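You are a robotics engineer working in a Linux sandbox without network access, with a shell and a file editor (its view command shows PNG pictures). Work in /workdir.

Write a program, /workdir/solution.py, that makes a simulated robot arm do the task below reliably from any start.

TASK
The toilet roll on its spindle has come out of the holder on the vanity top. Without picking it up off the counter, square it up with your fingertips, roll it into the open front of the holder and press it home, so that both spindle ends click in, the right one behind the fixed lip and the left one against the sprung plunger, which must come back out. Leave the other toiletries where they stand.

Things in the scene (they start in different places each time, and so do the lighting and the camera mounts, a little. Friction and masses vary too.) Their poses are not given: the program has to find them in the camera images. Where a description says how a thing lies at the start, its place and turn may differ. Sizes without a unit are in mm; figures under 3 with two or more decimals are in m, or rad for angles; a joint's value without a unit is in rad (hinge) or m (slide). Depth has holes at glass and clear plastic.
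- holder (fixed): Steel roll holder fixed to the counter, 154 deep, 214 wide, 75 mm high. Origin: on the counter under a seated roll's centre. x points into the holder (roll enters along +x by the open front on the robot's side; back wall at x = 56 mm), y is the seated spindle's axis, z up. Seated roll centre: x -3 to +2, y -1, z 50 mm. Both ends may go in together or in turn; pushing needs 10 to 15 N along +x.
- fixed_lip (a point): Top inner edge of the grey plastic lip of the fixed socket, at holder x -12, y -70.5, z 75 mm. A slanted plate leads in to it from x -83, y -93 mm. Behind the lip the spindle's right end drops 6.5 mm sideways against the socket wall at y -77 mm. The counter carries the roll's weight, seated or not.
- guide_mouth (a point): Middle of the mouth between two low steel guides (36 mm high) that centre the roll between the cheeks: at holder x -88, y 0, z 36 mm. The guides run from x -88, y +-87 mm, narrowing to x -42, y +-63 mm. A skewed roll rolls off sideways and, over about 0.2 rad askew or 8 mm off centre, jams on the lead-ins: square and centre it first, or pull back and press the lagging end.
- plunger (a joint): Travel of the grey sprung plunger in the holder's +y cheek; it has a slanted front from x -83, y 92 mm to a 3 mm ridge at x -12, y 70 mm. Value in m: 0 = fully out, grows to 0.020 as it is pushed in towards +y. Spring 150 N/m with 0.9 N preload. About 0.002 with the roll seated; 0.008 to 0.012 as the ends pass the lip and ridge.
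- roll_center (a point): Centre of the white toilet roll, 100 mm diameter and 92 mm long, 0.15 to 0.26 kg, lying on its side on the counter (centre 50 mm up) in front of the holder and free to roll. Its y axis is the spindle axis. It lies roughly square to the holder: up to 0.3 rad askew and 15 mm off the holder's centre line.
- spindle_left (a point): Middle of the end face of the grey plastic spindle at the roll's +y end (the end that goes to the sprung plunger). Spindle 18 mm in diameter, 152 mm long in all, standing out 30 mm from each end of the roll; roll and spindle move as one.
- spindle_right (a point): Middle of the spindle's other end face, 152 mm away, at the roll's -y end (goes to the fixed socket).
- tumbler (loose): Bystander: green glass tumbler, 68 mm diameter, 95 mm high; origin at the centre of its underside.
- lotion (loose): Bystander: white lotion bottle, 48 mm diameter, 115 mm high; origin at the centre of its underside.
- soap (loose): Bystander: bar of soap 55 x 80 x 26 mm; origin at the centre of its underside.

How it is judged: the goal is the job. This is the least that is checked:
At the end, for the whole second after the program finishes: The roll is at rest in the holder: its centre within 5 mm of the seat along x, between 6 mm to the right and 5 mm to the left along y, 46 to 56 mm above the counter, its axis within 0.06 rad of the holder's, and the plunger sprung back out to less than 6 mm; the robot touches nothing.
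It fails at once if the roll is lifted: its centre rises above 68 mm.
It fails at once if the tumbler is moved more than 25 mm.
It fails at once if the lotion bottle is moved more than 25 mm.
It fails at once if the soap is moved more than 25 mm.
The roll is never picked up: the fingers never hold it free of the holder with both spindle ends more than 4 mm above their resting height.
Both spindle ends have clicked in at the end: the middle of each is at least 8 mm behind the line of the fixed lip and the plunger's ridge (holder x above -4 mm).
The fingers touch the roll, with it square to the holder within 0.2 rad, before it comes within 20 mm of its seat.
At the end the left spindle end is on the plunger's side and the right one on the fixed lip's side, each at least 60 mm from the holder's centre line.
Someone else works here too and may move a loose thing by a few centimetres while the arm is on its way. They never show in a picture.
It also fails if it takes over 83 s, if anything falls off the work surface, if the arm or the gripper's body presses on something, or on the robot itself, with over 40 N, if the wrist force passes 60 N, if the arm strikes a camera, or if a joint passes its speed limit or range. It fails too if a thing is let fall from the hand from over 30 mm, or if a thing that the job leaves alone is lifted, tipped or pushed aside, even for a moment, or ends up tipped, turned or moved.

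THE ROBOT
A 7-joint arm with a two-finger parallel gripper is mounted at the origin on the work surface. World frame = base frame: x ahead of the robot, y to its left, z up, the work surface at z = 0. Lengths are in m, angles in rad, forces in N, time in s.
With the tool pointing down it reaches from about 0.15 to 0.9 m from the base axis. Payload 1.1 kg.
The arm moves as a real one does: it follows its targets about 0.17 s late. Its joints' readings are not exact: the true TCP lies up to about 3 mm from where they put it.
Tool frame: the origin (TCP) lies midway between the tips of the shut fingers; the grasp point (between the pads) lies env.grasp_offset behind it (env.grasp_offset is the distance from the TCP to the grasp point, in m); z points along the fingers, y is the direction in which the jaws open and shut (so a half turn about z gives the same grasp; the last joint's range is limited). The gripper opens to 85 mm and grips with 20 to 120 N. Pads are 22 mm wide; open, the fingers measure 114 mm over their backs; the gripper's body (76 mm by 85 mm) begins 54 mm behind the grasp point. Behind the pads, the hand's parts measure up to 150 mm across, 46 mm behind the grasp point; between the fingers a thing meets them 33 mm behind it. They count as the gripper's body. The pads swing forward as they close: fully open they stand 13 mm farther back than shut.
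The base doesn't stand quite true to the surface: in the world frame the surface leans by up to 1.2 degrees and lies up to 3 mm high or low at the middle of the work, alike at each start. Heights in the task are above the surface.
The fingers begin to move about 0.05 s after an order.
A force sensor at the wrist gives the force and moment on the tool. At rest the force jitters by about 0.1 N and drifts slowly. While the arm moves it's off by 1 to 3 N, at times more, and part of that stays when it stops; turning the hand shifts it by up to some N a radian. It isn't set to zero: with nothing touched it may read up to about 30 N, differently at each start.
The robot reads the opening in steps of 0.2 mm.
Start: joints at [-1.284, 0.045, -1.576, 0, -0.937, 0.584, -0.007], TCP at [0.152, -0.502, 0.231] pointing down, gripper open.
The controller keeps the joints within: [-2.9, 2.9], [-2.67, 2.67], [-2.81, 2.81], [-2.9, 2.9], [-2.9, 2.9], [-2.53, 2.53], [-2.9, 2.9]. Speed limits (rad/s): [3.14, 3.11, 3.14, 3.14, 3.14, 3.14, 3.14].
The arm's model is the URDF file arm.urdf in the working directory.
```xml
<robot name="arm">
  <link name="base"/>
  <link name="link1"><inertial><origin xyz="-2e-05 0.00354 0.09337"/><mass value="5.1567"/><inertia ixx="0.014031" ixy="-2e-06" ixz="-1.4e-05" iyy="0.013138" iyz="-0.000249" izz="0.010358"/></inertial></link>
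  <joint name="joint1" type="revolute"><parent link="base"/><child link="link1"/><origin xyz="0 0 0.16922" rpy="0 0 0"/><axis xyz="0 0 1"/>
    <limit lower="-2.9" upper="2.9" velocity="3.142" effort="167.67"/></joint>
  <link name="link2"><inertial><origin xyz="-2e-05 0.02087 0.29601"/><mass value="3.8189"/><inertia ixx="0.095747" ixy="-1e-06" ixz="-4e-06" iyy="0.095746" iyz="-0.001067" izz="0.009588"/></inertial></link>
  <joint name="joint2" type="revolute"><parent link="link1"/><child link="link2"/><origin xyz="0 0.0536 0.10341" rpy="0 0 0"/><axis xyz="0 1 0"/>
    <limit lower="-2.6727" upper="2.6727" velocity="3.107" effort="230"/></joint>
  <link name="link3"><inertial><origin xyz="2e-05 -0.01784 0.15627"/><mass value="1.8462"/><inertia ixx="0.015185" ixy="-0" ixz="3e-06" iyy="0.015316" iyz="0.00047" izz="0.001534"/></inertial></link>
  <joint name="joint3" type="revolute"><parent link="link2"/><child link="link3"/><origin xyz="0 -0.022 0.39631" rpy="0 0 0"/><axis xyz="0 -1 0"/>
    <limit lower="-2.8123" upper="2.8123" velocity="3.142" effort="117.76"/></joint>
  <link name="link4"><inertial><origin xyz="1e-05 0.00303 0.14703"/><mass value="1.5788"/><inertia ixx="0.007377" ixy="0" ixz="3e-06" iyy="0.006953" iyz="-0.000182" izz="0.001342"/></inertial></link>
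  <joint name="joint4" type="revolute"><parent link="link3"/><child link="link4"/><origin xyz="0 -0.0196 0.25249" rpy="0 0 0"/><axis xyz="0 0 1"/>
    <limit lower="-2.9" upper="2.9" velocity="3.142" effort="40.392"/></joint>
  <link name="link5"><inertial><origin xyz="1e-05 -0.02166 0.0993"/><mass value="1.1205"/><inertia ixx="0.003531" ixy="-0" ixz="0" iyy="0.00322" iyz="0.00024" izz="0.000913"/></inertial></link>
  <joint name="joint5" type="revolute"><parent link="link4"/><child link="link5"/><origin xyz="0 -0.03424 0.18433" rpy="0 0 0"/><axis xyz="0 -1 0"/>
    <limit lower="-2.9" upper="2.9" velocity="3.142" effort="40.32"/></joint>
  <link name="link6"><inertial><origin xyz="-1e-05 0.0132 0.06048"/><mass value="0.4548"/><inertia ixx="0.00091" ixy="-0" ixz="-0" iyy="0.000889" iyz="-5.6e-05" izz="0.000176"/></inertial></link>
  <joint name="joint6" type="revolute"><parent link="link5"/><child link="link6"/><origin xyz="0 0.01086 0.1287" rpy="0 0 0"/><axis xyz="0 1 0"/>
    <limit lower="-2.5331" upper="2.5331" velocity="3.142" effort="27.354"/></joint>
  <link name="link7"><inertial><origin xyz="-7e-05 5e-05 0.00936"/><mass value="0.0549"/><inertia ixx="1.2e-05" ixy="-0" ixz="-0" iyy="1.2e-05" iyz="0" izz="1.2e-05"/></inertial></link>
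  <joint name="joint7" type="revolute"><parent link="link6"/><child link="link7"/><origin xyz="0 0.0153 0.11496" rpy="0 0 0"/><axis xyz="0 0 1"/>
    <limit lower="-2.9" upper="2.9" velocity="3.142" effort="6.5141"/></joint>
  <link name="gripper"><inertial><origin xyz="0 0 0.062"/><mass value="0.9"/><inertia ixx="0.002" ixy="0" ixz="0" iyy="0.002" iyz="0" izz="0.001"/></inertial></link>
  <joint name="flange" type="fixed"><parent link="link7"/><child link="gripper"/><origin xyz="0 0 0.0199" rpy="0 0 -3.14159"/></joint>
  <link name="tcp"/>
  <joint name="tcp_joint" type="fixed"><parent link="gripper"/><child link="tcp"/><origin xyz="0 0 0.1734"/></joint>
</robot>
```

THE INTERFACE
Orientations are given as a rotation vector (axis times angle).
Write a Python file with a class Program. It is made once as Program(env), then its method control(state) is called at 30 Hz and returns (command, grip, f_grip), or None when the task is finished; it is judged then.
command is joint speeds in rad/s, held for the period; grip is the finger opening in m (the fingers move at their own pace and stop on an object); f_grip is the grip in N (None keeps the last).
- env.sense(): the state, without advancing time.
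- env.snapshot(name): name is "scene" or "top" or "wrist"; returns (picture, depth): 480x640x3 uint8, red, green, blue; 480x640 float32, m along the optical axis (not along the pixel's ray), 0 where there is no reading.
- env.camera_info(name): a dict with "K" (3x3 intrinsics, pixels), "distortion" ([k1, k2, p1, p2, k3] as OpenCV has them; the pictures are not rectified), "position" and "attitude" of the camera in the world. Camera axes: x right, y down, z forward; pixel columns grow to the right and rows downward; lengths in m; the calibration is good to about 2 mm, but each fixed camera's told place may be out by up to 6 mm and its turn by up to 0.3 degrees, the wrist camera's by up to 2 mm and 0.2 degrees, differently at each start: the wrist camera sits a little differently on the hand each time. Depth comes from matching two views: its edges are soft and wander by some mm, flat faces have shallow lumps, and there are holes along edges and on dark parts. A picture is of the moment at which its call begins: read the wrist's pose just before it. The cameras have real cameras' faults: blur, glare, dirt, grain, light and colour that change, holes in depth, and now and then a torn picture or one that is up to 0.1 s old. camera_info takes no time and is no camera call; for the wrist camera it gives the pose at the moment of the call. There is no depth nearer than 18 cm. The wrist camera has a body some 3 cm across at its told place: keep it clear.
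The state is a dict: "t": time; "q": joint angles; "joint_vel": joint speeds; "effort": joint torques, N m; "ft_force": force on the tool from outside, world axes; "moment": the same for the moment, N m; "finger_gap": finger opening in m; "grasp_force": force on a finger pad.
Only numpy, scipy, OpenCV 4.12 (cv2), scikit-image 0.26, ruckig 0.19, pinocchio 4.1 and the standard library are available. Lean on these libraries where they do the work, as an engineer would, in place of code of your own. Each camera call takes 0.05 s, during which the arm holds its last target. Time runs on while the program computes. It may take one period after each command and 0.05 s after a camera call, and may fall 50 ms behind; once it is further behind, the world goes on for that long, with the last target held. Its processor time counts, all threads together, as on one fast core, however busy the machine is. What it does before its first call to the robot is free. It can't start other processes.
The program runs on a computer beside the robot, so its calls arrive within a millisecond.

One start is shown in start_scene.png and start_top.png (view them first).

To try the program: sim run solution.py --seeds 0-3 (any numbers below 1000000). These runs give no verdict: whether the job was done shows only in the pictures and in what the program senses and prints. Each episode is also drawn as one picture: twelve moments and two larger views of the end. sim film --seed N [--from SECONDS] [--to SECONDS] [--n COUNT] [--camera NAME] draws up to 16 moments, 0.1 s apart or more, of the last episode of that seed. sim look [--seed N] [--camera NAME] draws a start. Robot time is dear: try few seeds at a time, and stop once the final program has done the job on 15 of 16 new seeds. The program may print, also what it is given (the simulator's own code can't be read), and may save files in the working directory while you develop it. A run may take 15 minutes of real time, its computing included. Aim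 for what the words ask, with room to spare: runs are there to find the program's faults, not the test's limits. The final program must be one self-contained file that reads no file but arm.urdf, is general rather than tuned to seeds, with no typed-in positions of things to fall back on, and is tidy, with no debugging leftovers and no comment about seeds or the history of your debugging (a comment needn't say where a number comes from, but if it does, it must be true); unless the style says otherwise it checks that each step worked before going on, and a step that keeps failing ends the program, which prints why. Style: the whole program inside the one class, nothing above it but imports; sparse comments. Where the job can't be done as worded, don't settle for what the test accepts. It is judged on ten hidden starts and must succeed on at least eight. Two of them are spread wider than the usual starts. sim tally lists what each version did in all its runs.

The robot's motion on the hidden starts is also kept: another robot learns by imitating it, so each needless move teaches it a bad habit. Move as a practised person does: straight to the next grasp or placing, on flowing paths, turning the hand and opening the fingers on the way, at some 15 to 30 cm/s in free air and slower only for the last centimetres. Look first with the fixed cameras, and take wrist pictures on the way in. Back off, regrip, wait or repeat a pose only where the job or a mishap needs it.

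View /workdir/start_scene.png

View /workdir/start_top.png

```bash
cd /workdir; ls -la; sim --help; cat arm.urdf | head -5; nproc
```

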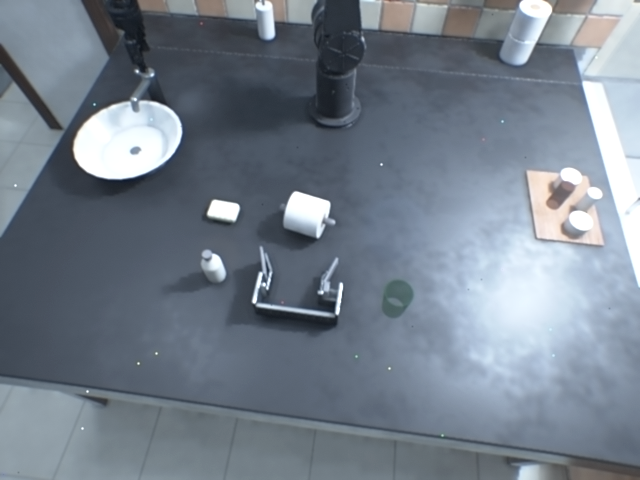

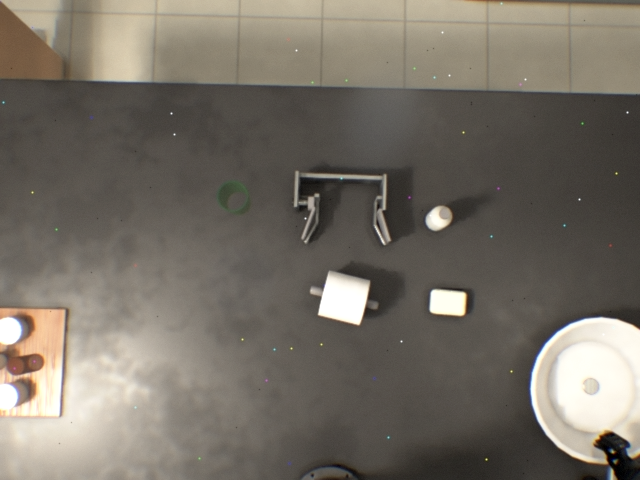

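```text
total 692
drwxr-xr-x  3 agent agent   4096 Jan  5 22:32 .
drwxr-xr-x 23 root  root    4096 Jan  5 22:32 ..
-rw-r--r--  1 agent agent   3468 Jan  1  1970 arm.urdf
drwxr-xr-x  2 agent agent   4096 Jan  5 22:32 pics
-rw-r--r--  1 agent agent 316111 Jan  1  1970 start_scene.png
-rw-r--r--  1 agent agent 372264 Jan  1  1970 start_top.png
usage: sim [-h] {run,look,film,tally} ...

positional arguments:
  {run,look,film,tally}

options:
  -h, --help            show this help message and exit
<robot name="arm">
  <link name="base"/>
  <link name="link1"><inertial><origin xyz="-2e-05 0.00354 0.09337"/><mass value="5.1567"/><inertia ixx="0.014031" ixy="-2e-06" ixz="-1.4e-05" iyy="0.013138" iyz="-0.000249" izz="0.010358"/></inertial></link>
  <joint name="joint1" type="revolute"><parent link="base"/><child link="link1"/><origin xyz="0 0 0.16922" rpy="0 0 0"/><axis xyz="0 0 1"/>
    <limit lower="-2.9" upper="2.9" velocity="3.142" effort="167.67"/></joint>
4
```

```bash
cd /workdir; sim run --help; sim look --help; sim film --help; mkdir -p data; cat > cap.py <<'E'
import numpy as np, pickle, os, glob
class Program:
    def __init__(s, env):
        s.env=env
    def control(s, st):
        d={'st':st,'go':s.env.grasp_offset}
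        for n in ['top','scene','wrist']:
            d[n]=[s.env.snapshot(n) for _ in range(3)]; d[n+'_i']=s.env.camera_info(n)
        k=len(glob.glob('data/c*.pkl'))
        pickle.dump(d,open('data/c%d_%d.pkl'%(k,os.getpid()),'wb'))
        print(k,st,d['go'],[d[n+'_i'] for n in ['top','scene','wrist']], [a for a in dir(s.env) if not a.startswith('_')])
        return None
E
time sim run cap.py --seeds 0-5; ls data pics; python -c "import matplotlib; print(1)"
```

```text
usage: sim run [-h] [--seeds SEEDS] [--film] program

positional arguments:
  program

options:
  -h, --help     show this help message and exit
  --seeds SEEDS
  --film
usage: sim look [-h] [--seed SEED] [--camera CAMERA]

options:
  -h, --help       show this help message and exit
  --seed SEED
  --camera CAMERA
usage: sim film [-h] [--seed SEED] [--from START] [--to STOP] [--n N]
                [--camera CAMERA]

options:
  -h, --help       show this help message and exit
  --seed SEED
  --from START
  --to STOP
  --n N
  --camera CAMERA
seed 0: ran (1.75 s)
  peaks (forces smoothed over 0.04 s; joint_speed as a share of its limit): {'wrist_N': 0.07, 'joint_speed': 0.0}
  printed:
    2 {'t': 0.0, 'q': array([-1.28451635e+00,  4.51962116e-02, -1.57647953e+00,  9.11827885e-05,
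           -9.36932014e-01,  5.84342786e-01, -7.46034542e-03]), 'joint_vel': array([-6.81389445e-04, -2.78592944e-04, -8.01392110e-04, -3.51163872e-06,
            6.24710868e-04,  1.55454110e-03,  4.82029776e-04]), 'effort': array([-2.39365298e-01, -2.31540864e+01,  2.68128758e+01, -7.46984623e-01,
            1.49710332e+00,  1.69199342e-02,  3.10332513e-02]), 'ft_force': array([  3.17637068,   6.03753379, -10.10856604]), 'moment': array([ 0.20299315, -0.01368117,  0.05389183]), 'grasp_force': 0.0, 'finger_gap': 0.085386} 0.0187 [{'K': array([[605.06666667,   0.        , 336.3       ],
           [  0.        , 605.06666667, 253.76666667],
           [  0.        ,   0.        ,   1.        ]]), 'distortion': array([-0.0024,  0.    ,  0.    ,  0.    ,  0.    ]), 'position': array([0.42676674, 0.00634911, 1.36986379]), 'attitude': array([-2.18548719,  2.16110343, -0.10688466])}, {'K': array([[422.92,   0.  , 319.5 ],
           [  0.  , 422.92, 239.5 ],
           [  0.  ,   0.  ,   1.  ]]), 'distortion': array([-0.05,  0.06,  0.  ,  0.  ,  0.  ]), 'position': array([1.06663171, 0.08954157, 0.99893989]), 'attitude': array([-1.77441209, -2.10729995,  0.55522569])}, {'K': array([[233.65799012,   0.        , 323.79390445],
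           [  0.        , 233.14398682, 243.96787479],
           [  0.        ,   0.        ,   1.        ]]), 'distortion': array([0., 0., 0., 0., 0.]), 'position': array([ 0.17897482, -0.57181961,  0.37385807]), 'attitude': array([ 0.44917746, -3.03293606, -0.44875197])}] ['Unreachable', 'camera_info', 'grasp_offset', 'sense', 'snapshot']
seed 1: ran (1.75 s)
  peaks (forces smoothed over 0.04 s; joint_speed as a share of its limit): {'wrist_N': 0.07, 'joint_speed': 0.0}
  printed:
    3 {'t': 0.0, 'q': array([-1.28449080e+00,  4.52196306e-02, -1.57651517e+00,  6.57465690e-05,
           -9.36924795e-01,  5.84410378e-01, -7.51085475e-03]), 'joint_vel': array([-5.71046417e-04,  1.63884094e-06,  6.38247007e-04,  6.49272307e-04,
            7.19430067e-04,  9.81774636e-04,  6.98211882e-04]), 'effort': array([ -0.23484328, -23.12043823,  26.82905164,  -0.70693028,
             1.52707665,   0.02984318,   0.03050641]), 'ft_force': array([ 0.88045383, -5.80384854, -2.60792801]), 'moment': array([ 0.01703769, -0.01170631,  0.01668364]), 'grasp_force': 0.0, 'finger_gap': 0.085386} 0.0187 [{'K': array([[605.06666667,   0.        , 336.3       ],
           [  0.        , 605.06666667, 253.76666667],
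           [  0.        ,   0.        ,   1.        ]]), 'distortion': array([-0.0024,  0.    ,  0.    ,  0.    ,  0.    ]), 'position': array([0.42632963, 0.02696723, 1.35167965]), 'attitude': array([-2.19886282,  2.16550671, -0.13472148])}, {'K': array([[422.92,   0.  , 319.5 ],
           [  0.  , 422.92, 239.5 ],
           [  0.  ,   0.  ,   1.  ]]), 'distortion': array([-0.05,  0.06,  0.  ,  0.  ,  0.  ]), 'position': array([1.05077901, 0.11029064, 0.99913421]), 'attitude': array([-1.77294753, -2.1629085 ,  0.54534989])}, {'K': array([[233.65799012,   0.        , 323.79390445],
           [  0.        , 233.14398682, 243.96787479],
           [  0.        ,   0.        ,   1.        ]]), 'distortion': array([0., 0., 0., 0., 0.]), 'position': array([ 0.17897414, -0.57181977,  0.37385869]), 'attitude': array([ 0.44917746, -3.03293606, -0.44875197])}] ['Unreachable', 'camera_info', 'grasp_offset', 'sense', 'snapshot']
seed 2: ran (1.75 s)
  peaks (forces smoothed over 0.04 s; joint_speed as a share of its limit): {'wrist_N': 0.07, 'joint_speed': 0.0}
  printed:
    1 {'t': 0.0, 'q': array([-1.28445640e+00,  4.52205052e-02, -1.57649873e+00,  8.87998075e-05,
           -9.36952597e-01,  5.84430879e-01, -7.49382455e-03]), 'joint_vel': array([ 0.00054357,  0.00030271,  0.00027574, -0.00055362,  0.00062628,
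            0.00059675,  0.00046496]), 'effort': array([-2.39972323e-01, -2.31513234e+01,  2.67787618e+01, -7.47351645e-01,
            1.50632159e+00,  1.92035855e-02, -5.36253080e-03]), 'ft_force': array([-0.23809206, -2.17208785, -8.68769657]), 'moment': array([ 0.04411751, -0.12807987,  0.02960368]), 'grasp_force': 0.0, 'finger_gap': 0.085386} 0.0187 [{'K': array([[605.06666667,   0.        , 336.3       ],
           [  0.        , 605.06666667, 253.76666667],
           [  0.        ,   0.        ,   1.        ]]), 'distortion': array([-0.0024,  0.    ,  0.    ,  0.    ,  0.    ]), 'position': array([ 0.42413423, -0.00168737,  1.3529926 ]), 'attitude': array([-2.1639806 ,  2.16065307, -0.07433205])}, {'K': array([[422.92,   0.  , 319.5 ],
           [  0.  , 422.92, 239.5 ],
           [  0.  ,   0.  ,   1.  ]]), 'distortion': array([-0.05,  0.06,  0.  ,  0.  ,  0.  ]), 'position': array([1.03921632, 0.11576153, 0.99307477]), 'attitude': array([-1.74620452, -2.15523203,  0.54089591])}, {'K': array([[233.65799012,   0.        , 323.79390445],
           [  0.        , 233.14398682, 243.96787479],
           [  0.        ,   0.        ,   1.        ]]), 'distortion': array([0., 0., 0., 0., 0.]), 'position': array([ 0.1789741 , -0.57181943,  0.37385901]), 'attitude': array([ 0.44917746, -3.03293606, -0.44875197])}] ['Unreachable', 'camera_info', 'grasp_offset', 'sense', 'snapshot']
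seed 3: ran (1.75 s)
  peaks (forces smoothed over 0.04 s; joint_speed as a share of its limit): {'wrist_N': 0.07, 'joint_speed': 0.0}
  printed:
    0 {'t': 0.0, 'q': array([-1.28448119e+00,  4.52159073e-02, -1.57652426e+00,  8.58957746e-05,
           -9.36890402e-01,  5.84396913e-01, -7.48576664e-03]), 'joint_vel': array([ 1.49690433e-04,  4.51630589e-04, -3.25375606e-04, -3.77932621e-04,
            2.60702426e-04, -5.01171346e-05,  3.66557650e-04]), 'effort': array([ -0.20581069, -23.13695448,  26.79632916,  -0.7780809 ,
             1.5054468 ,   0.03873381,   0.03752892]), 'ft_force': array([2.86437067, 0.02594925, 0.34067661]), 'moment': array([-0.00459363, -0.03975843,  0.01912183]), 'grasp_force': 0.0, 'finger_gap': 0.085386} 0.0187 [{'K': array([[605.06666667,   0.        , 336.3       ],
           [  0.        , 605.06666667, 253.76666667],
           [  0.        ,   0.        ,   1.        ]]), 'distortion': array([-0.0024,  0.    ,  0.    ,  0.    ,  0.    ]), 'position': array([ 0.4526688 , -0.00509709,  1.38623538]), 'attitude': array([-2.20653304,  2.17380747, -0.06453116])}, {'K': array([[422.92,   0.  , 319.5 ],
           [  0.  , 422.92, 239.5 ],
           [  0.  ,   0.  ,   1.  ]]), 'distortion': array([-0.05,  0.06,  0.  ,  0.  ,  0.  ]), 'position': array([1.05621485, 0.11555391, 0.99394721]), 'attitude': array([-1.72968881, -2.16545617,  0.57603083])}, {'K': array([[233.65799012,   0.        , 323.79390445],
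           [  0.        , 233.14398682, 243.96787479],
           [  0.        ,   0.        ,   1.        ]]), 'distortion': array([0., 0., 0., 0., 0.]), 'position': array([ 0.17897461, -0.57181934,  0.37385852]), 'attitude': array([ 0.44917746, -3.03293606, -0.44875197])}] ['Unreachable', 'camera_info', 'grasp_offset', 'sense', 'snapshot']
seed 4: ran (1.75 s)
  peaks (forces smoothed over 0.04 s; joint_speed as a share of its limit): {'wrist_N': 0.07, 'joint_speed': 0.0}
  printed:
    4 {'t': 0.0, 'q': array([-1.28448478e+00,  4.52207064e-02, -1.57650595e+00,  1.06385922e-04,
           -9.36919464e-01,  5.84395171e-01, -7.54122025e-03]), 'joint_vel': array([-0.00014498, -0.00030117, -0.00052288,  0.00017445,  0.00055011,
            0.00025785,  0.0003646 ]), 'effort': array([-2.27897104e-01, -2.31785550e+01,  2.67840330e+01, -7.41180969e-01,
            1.49013984e+00,  6.35006756e-02, -1.35137882e-02]), 'ft_force': array([-7.17126342, -0.63387273, -2.14960854]), 'moment': array([-0.02595656,  0.19202043,  0.06507145]), 'grasp_force': 0.0, 'finger_gap': 0.085386} 0.0187 [{'K': array([[605.06666667,   0.        , 336.3       ],
           [  0.        , 605.06666667, 253.76666667],
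           [  0.        ,   0.        ,   1.        ]]), 'distortion': array([-0.0024,  0.    ,  0.    ,  0.    ,  0.    ]), 'position': array([ 0.44275119, -0.00213199,  1.3757432 ]), 'attitude': array([-2.14359076,  2.20284578, -0.10490073])}, {'K': array([[422.92,   0.  , 319.5 ],
           [  0.  , 422.92, 239.5 ],
           [  0.  ,   0.  ,   1.  ]]), 'distortion': array([-0.05,  0.06,  0.  ,  0.  ,  0.  ]), 'position': array([1.07977688, 0.10618562, 0.98852851]), 'attitude': array([-1.71758849, -2.10980827,  0.60205636])}, {'K': array([[233.65799012,   0.        , 323.79390445],
           [  0.        , 233.14398682, 243.96787479],
           [  0.        ,   0.        ,   1.        ]]), 'distortion': array([0., 0., 0., 0., 0.]), 'position': array([ 0.17897387, -0.57182005,  0.37385876]), 'attitude': array([ 0.44917746, -3.03293606, -0.44875197])}] ['Unreachable', 'camera_info', 'grasp_offset', 'sense', 'snapshot']
seed 5: ran (1.75 s)
  peaks (forces smoothed over 0.04 s; joint_speed as a share of its limit): {'wrist_N': 0.07, 'joint_speed': 0.0}
  printed:
    5 {'t': 0.0, 'q': array([-1.28447926e+00,  4.51936104e-02, -1.57651259e+00,  4.69263679e-05,
           -9.36914610e-01,  5.84363062e-01, -7.54895999e-03]), 'joint_vel': array([-2.96921762e-04, -6.34963952e-04,  5.29960019e-05, -1.52745968e-05,
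            5.93310332e-04, -5.42688570e-04, -7.28925354e-05]), 'effort': array([-2.13862550e-01, -2.31867276e+01,  2.68148721e+01, -7.93568940e-01,
            1.48406795e+00,  1.08471248e-02,  4.47645480e-02]), 'ft_force': array([ 1.35352587, -7.0911376 , -1.3966801 ]), 'moment': array([-0.48162194, -0.0466378 , -0.2166351 ]), 'grasp_force': 0.0, 'finger_gap': 0.085386} 0.0187 [{'K': array([[605.06666667,   0.        , 336.3       ],
           [  0.        , 605.06666667, 253.76666667],
           [  0.        ,   0.        ,   1.        ]]), 'distortion': array([-0.0024,  0.    ,  0.    ,  0.    ,  0.    ]), 'position': array([0.42981584, 0.00612037, 1.38325697]), 'attitude': array([-2.17350629,  2.18794447, -0.10484302])}, {'K': array([[422.92,   0.  , 319.5 ],
           [  0.  , 422.92, 239.5 ],
           [  0.  ,   0.  ,   1.  ]]), 'distortion': array([-0.05,  0.06,  0.  ,  0.  ,  0.  ]), 'position': array([1.07884292, 0.11071877, 0.99558727]), 'attitude': array([-1.7365637 , -2.14437009,  0.58208798])}, {'K': array([[233.65799012,   0.        , 323.79390445],
           [  0.        , 233.14398682, 243.96787479],
           [  0.        ,   0.        ,   1.        ]]), 'distortion': array([0., 0., 0., 0., 0.]), 'position': array([ 0.17897456, -0.57181926,  0.37385864]), 'attitude': array([ 0.44917746, -3.03293606, -0.44875197])}] ['Unreachable', 'camera_info', 'grasp_offset', 'sense', 'snapshot']
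6 run
data:
c0_923.pkl
c1_924.pkl
c2_919.pkl
c3_921.pkl
c4_2659.pkl
c5_2662.pkl

pics:

real	0m24.234s
user	0m0.028s
sys	0m0.024s
Traceback (most recent call last):
  File "<string>", line 1, in <module>
    import matplotlib; print(1)
    ^^^^^^^^^^^^^^^^^
ModuleNotFoundError: No module named 'matplotlib'
```

```bash
cd /workdir; cat > v.py <<'E'
import numpy as np, pickle, glob, cv2
from scipy.spatial.transform import Rotation as R
def cloud(dep,i):
    v,u=np.mgrid[:480,:640]
    n=cv2.undistortPoints(np.stack([u,v],-1).reshape(-1,1,2).astype(np.float64),i['K'],i['distortion']).reshape(480,640,2)
    P=np.dstack([n,np.ones((480,640))])*dep[...,None]
    return P@R.from_rotvec(i['attitude']).as_matrix().T+i['position']
def hcol(P,dep,lo=-.02,hi=.13):
    h=cv2.applyColorMap((np.clip((P[...,2]-lo)/(hi-lo),0,1)*255).astype(np.uint8),cv2.COLORMAP_TURBO); h[dep==0]=0; return h
if __name__=='__main__':
    fs=sorted(glob.glob('data/c*.pkl'))
    rows=[];full=[]
    for f in fs:
        d=pickle.load(open(f,'rb'))
        im,dep=d['top'][0]; P=cloud(dep,d['top_i'])
        rows.append(cv2.resize(np.hstack([im[130:370,200:480,::-1],hcol(P,dep)[130:370,200:480]]),None,fx=1.7,fy=1.7))
    cv2.imwrite('a.png',np.vstack([np.hstack(rows[i:i+2]) for i in (0,2,4)]))
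    for n in ['top','scene','wrist']:
        im,dep=d[n][0]; P=cloud(dep,d[n+'_i']); full.append(np.vstack([im[...,::-1],hcol(P,dep)]))
    cv2.imwrite('b.png',np.hstack(full))
E
python v.py
```

View /workdir/a.png

View /workdir/b.png

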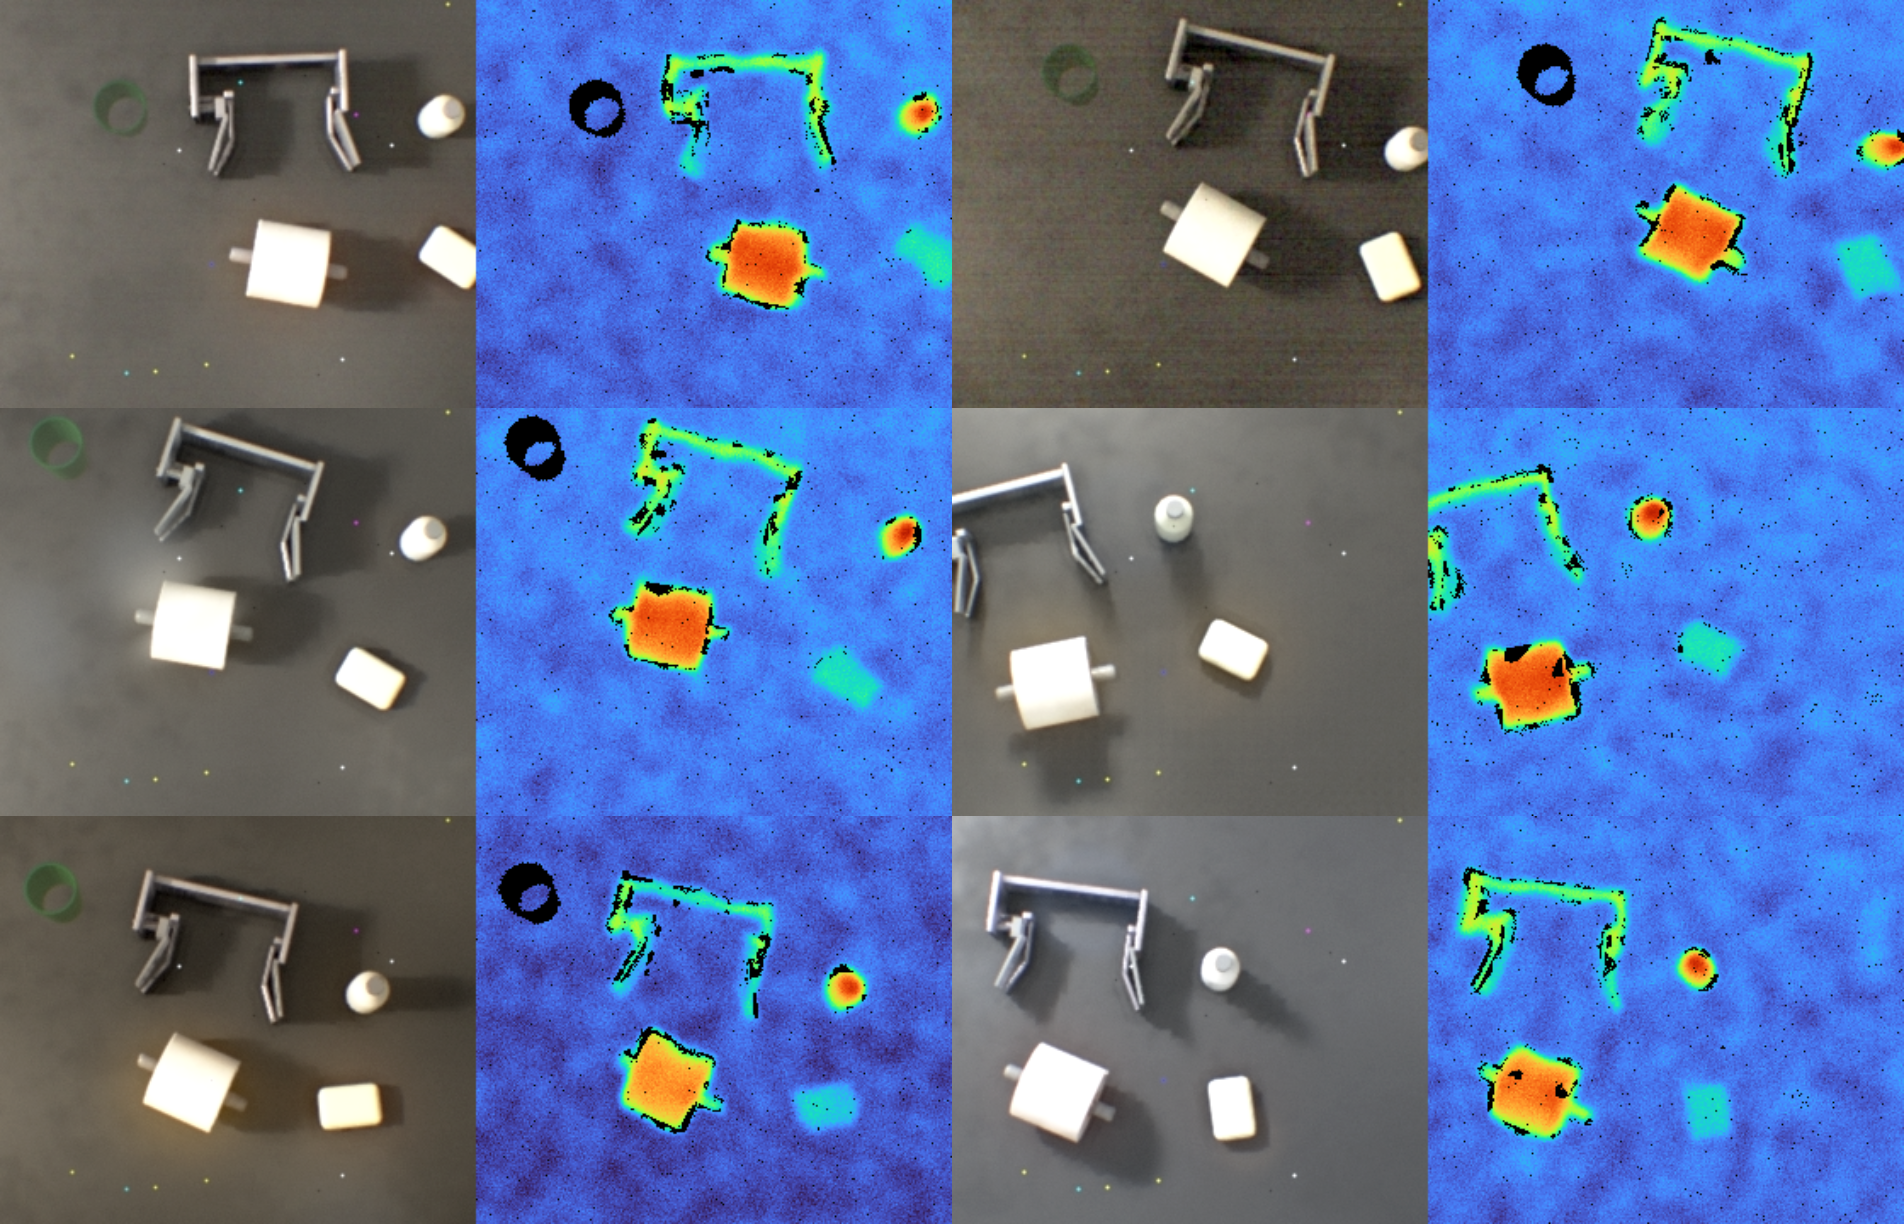

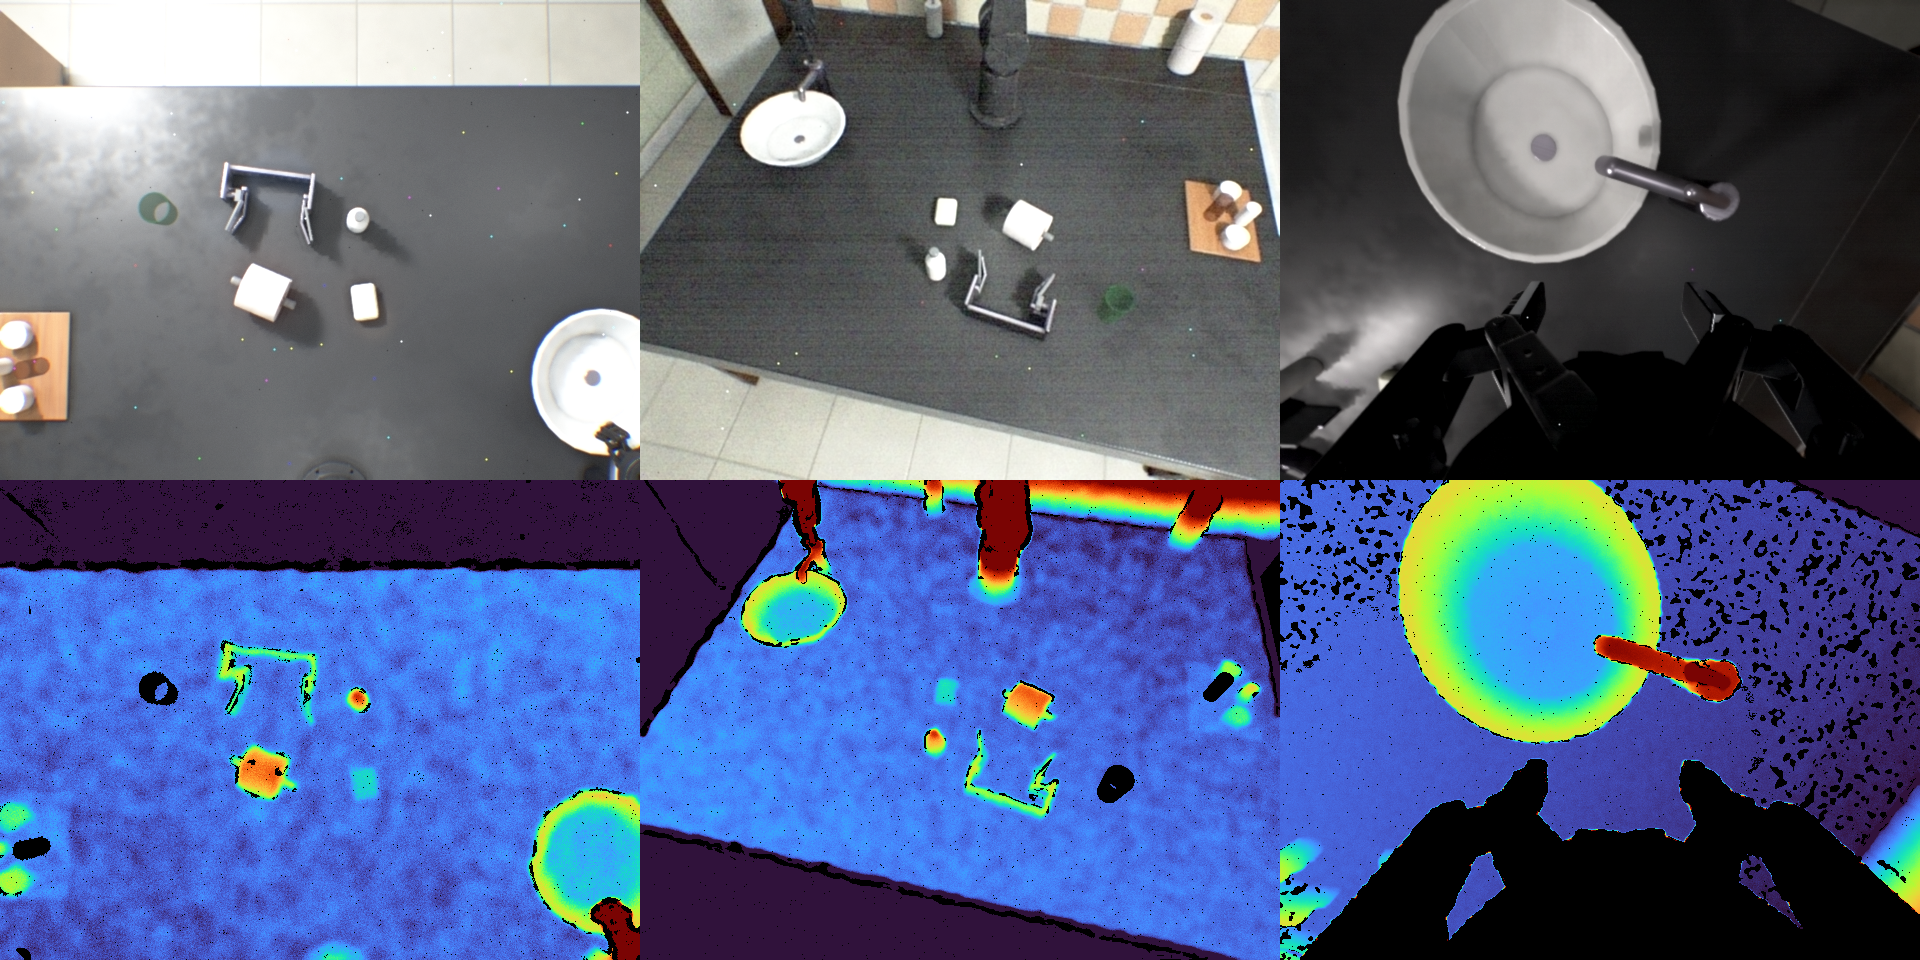

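```bash
cd /workdir; cat > base.py <<'E'
import numpy as np, pickle, os, glob, cv2, time
import pinocchio as pin
from scipy.spatial.transform import Rotation as Rot
class Program:
    def __init__(s, env):
        s.env=env; s.m=pin.buildModelFromUrdf('arm.urdf'); s.d=s.m.createData(); s.f=s.m.getFrameId('tcp')
        s.g=s.run(); s.grip=.085; s.log=[]; s.pics=[]
    def fk(s,q):
        pin.framesForwardKinematics(s.m,s.d,q); T=s.d.oMf[s.f]; return T.translation.copy(),T.rotation.copy()
    def control(s, st):
        s.st=st
        if not hasattr(s,'q'): s.q=st['q'].copy(); s.q0=s.q.copy()
        v=next(s.g,None)
        s.log.append((st,s.fk(st['q']),s.fk(s.q),s.q.copy()))
        if v is None:
            pickle.dump((s.log,s.pics),open('data/%s_%d.pkl'%(s.tag,int(s.env.camera_info('top')['position'][2]*1e5)),'wb')); return None
        s.q=s.q+v/30
        return v,s.grip,20
    def step(s,p,R):
        q=s.q.copy()
        for k in range(2):
            p0,R0=s.fk(q); e=np.r_[p-p0,pin.log3(R@R0.T)]
            J=pin.computeFrameJacobian(s.m,s.d,q,s.f,pin.LOCAL_WORLD_ALIGNED)
            Ji=J.T@np.linalg.inv(J@J.T+1e-5*np.eye(6)); q=q+Ji@e
        v=(q-s.q)*30
        return v/max(1,abs(v).max()/2)
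    def move(s,p,R,T,lin=False):
        p0,R0=s.fk(s.q); w=pin.log3(R@R0.T); n=int(T*30)
        for i in range(1,n+1):
            u=i/n
            if not lin: u=u**3*(10-15*u+6*u*u)
            yield s.step(p0+(p-p0)*u,pin.exp3(w*u)@R0)
    def wait(s,T):
        for i in range(int(T*30)): yield np.zeros(7)
    def snap(s,n):
        st=s.env.sense(); i=s.env.camera_info(n); im,d=s.env.snapshot(n); s.pics.append((n,im,d,i,st,s.fk(st['q']))); return im,d,i
    def ori(s,yaw,tilt):
        return Rot.from_euler('ZY',[yaw,-tilt]).as_matrix()@s.Rd
E
cat base.py > e1.py; cat >> e1.py <<'E'
    tag='w'
    def run(s):
        p,R=s.fk(s.q); i=s.env.camera_info('wrist'); print(p,R,R.T@(i['position']-p),R.T@Rot.from_rotvec(i['attitude']).as_matrix())
        sg=np.sign((R.T@(i['position']-p))[0]); s.Rd=np.diag([sg,-sg,-1.])
        s.snap('top'); s.snap('scene')
        for p,t,T in [([.26,0,.2],.35,2.5),([.3,0,.15],.35,1),([.42,0,.14],.0,1),([.55,0,.14],-.28,1.2)]:
            yield from s.move(np.array(p),s.ori(0,t),T); yield from s.wait(.6); s.snap('wrist'); print(s.q.round(2),(s.st['q']-s.q).round(4))
            s.snap('top'); s.snap('scene')
E
sim run e1.py --seeds 3-4; ls data pics
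cat > v2.py <<'E'
from v import *
rows=[]
for f in sorted(glob.glob('data/w*.pkl')):
    log,pics=pickle.load(open(f,'rb'))
    w=[p for p in pics if p[0]=='wrist']; w=[w[0],w[2],w[3]]
    rows.append(np.hstack([np.vstack([p[1][:400,:,::-1],hcol(cloud(p[2],p[3]),p[2])[:400]]) for p in w]))
cv2.imwrite('a.png',np.vstack(rows))
E
python v2.py
```

View /workdir/a.png

```text
seed 3: ran (10.15 s, 0.05 s of it while the program computed)
  peaks (forces smoothed over 0.04 s; joint_speed as a share of its limit): {'wrist_N': 0.81, 'joint_speed': 0.43}
  printed:
    [ 0.15194405 -0.50210171  0.23058756] [[ 2.89585446e-01 -9.57152112e-01 -3.22923970e-04]
     [-9.57151092e-01 -2.89585610e-01  1.40064297e-03]
     [-1.43414252e-03 -9.65187899e-05 -9.99998967e-01]] [ 0.07412704 -0.00569872 -0.14293149] [[ 2.71280639e-04 -9.57346237e-01 -2.88943091e-01]
     [ 9.99999957e-01  2.27879774e-04  1.83845141e-04]
     [-1.10159168e-04 -2.88943128e-01  9.57346257e-01]]
    [-0.03 -1.02 -2.32  0.01 -1.25  0.25 -0.03] [-0.0007 -0.0027  0.0008  0.0002 -0.0002  0.0001 -0.0001]
    [-0.03 -0.88 -2.39  0.01 -1.11  0.17 -0.03] [-0.0001 -0.0008  0.0009 -0.     -0.     -0.      0.    ]
    [-0.01 -0.14 -1.94 -0.   -0.93  0.41 -0.01] [ 0.0001 -0.0017  0.0002 -0.0001 -0.     -0.0004  0.    ]
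    [-0.01  0.39 -1.39 -0.   -0.9   0.74 -0.01] [-0.     -0.0012  0.0005 -0.0001  0.0001 -0.     -0.    ]
seed 4: ran (10.1 s)
  peaks (forces smoothed over 0.04 s; joint_speed as a share of its limit): {'wrist_N': 0.81, 'joint_speed': 0.43}
  printed:
    [ 0.15194928 -0.50209629  0.2305921 ] [[ 2.89634114e-01 -9.57137391e-01 -3.07187672e-04]
     [-9.57136345e-01 -2.89634254e-01  1.41967387e-03]
     [-1.44779502e-03 -1.17165499e-04 -9.99998945e-01]] [ 0.07412953 -0.00569039 -0.14292809] [[ 2.20426955e-04 -9.57350193e-01 -2.88930025e-01]
     [ 9.99999967e-01  1.73252239e-04  1.88848088e-04]
     [-1.30735980e-04 -2.88930057e-01  9.57350200e-01]]
    [-0.03 -1.02 -2.32  0.01 -1.25  0.25 -0.03] [-0.0006 -0.0027  0.0008  0.0002 -0.0002  0.     -0.0001]
    [-0.03 -0.88 -2.39  0.01 -1.11  0.17 -0.03] [-0.     -0.0008  0.0009 -0.0001  0.      0.      0.    ]
    [-0.01 -0.14 -1.94 -0.   -0.93  0.41 -0.01] [ 0.     -0.0017  0.0001 -0.0001  0.     -0.0004  0.0001]
    [-0.01  0.39 -1.39 -0.   -0.9   0.74 -0.01] [-0.     -0.0011  0.0005 -0.0001  0.0002 -0.      0.    ]
seed 3 drawn, picture: /workdir/pics/film_8_3.png
seed 4 drawn, picture: /workdir/pics/film_8_4.png
2 run
data:
c0_923.pkl
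c1_924.pkl
c2_919.pkl
c3_921.pkl
c4_2659.pkl
c5_2662.pkl
w_137574.pkl
w_138623.pkl

pics:
film_8_3.png
film_8_4.png
```

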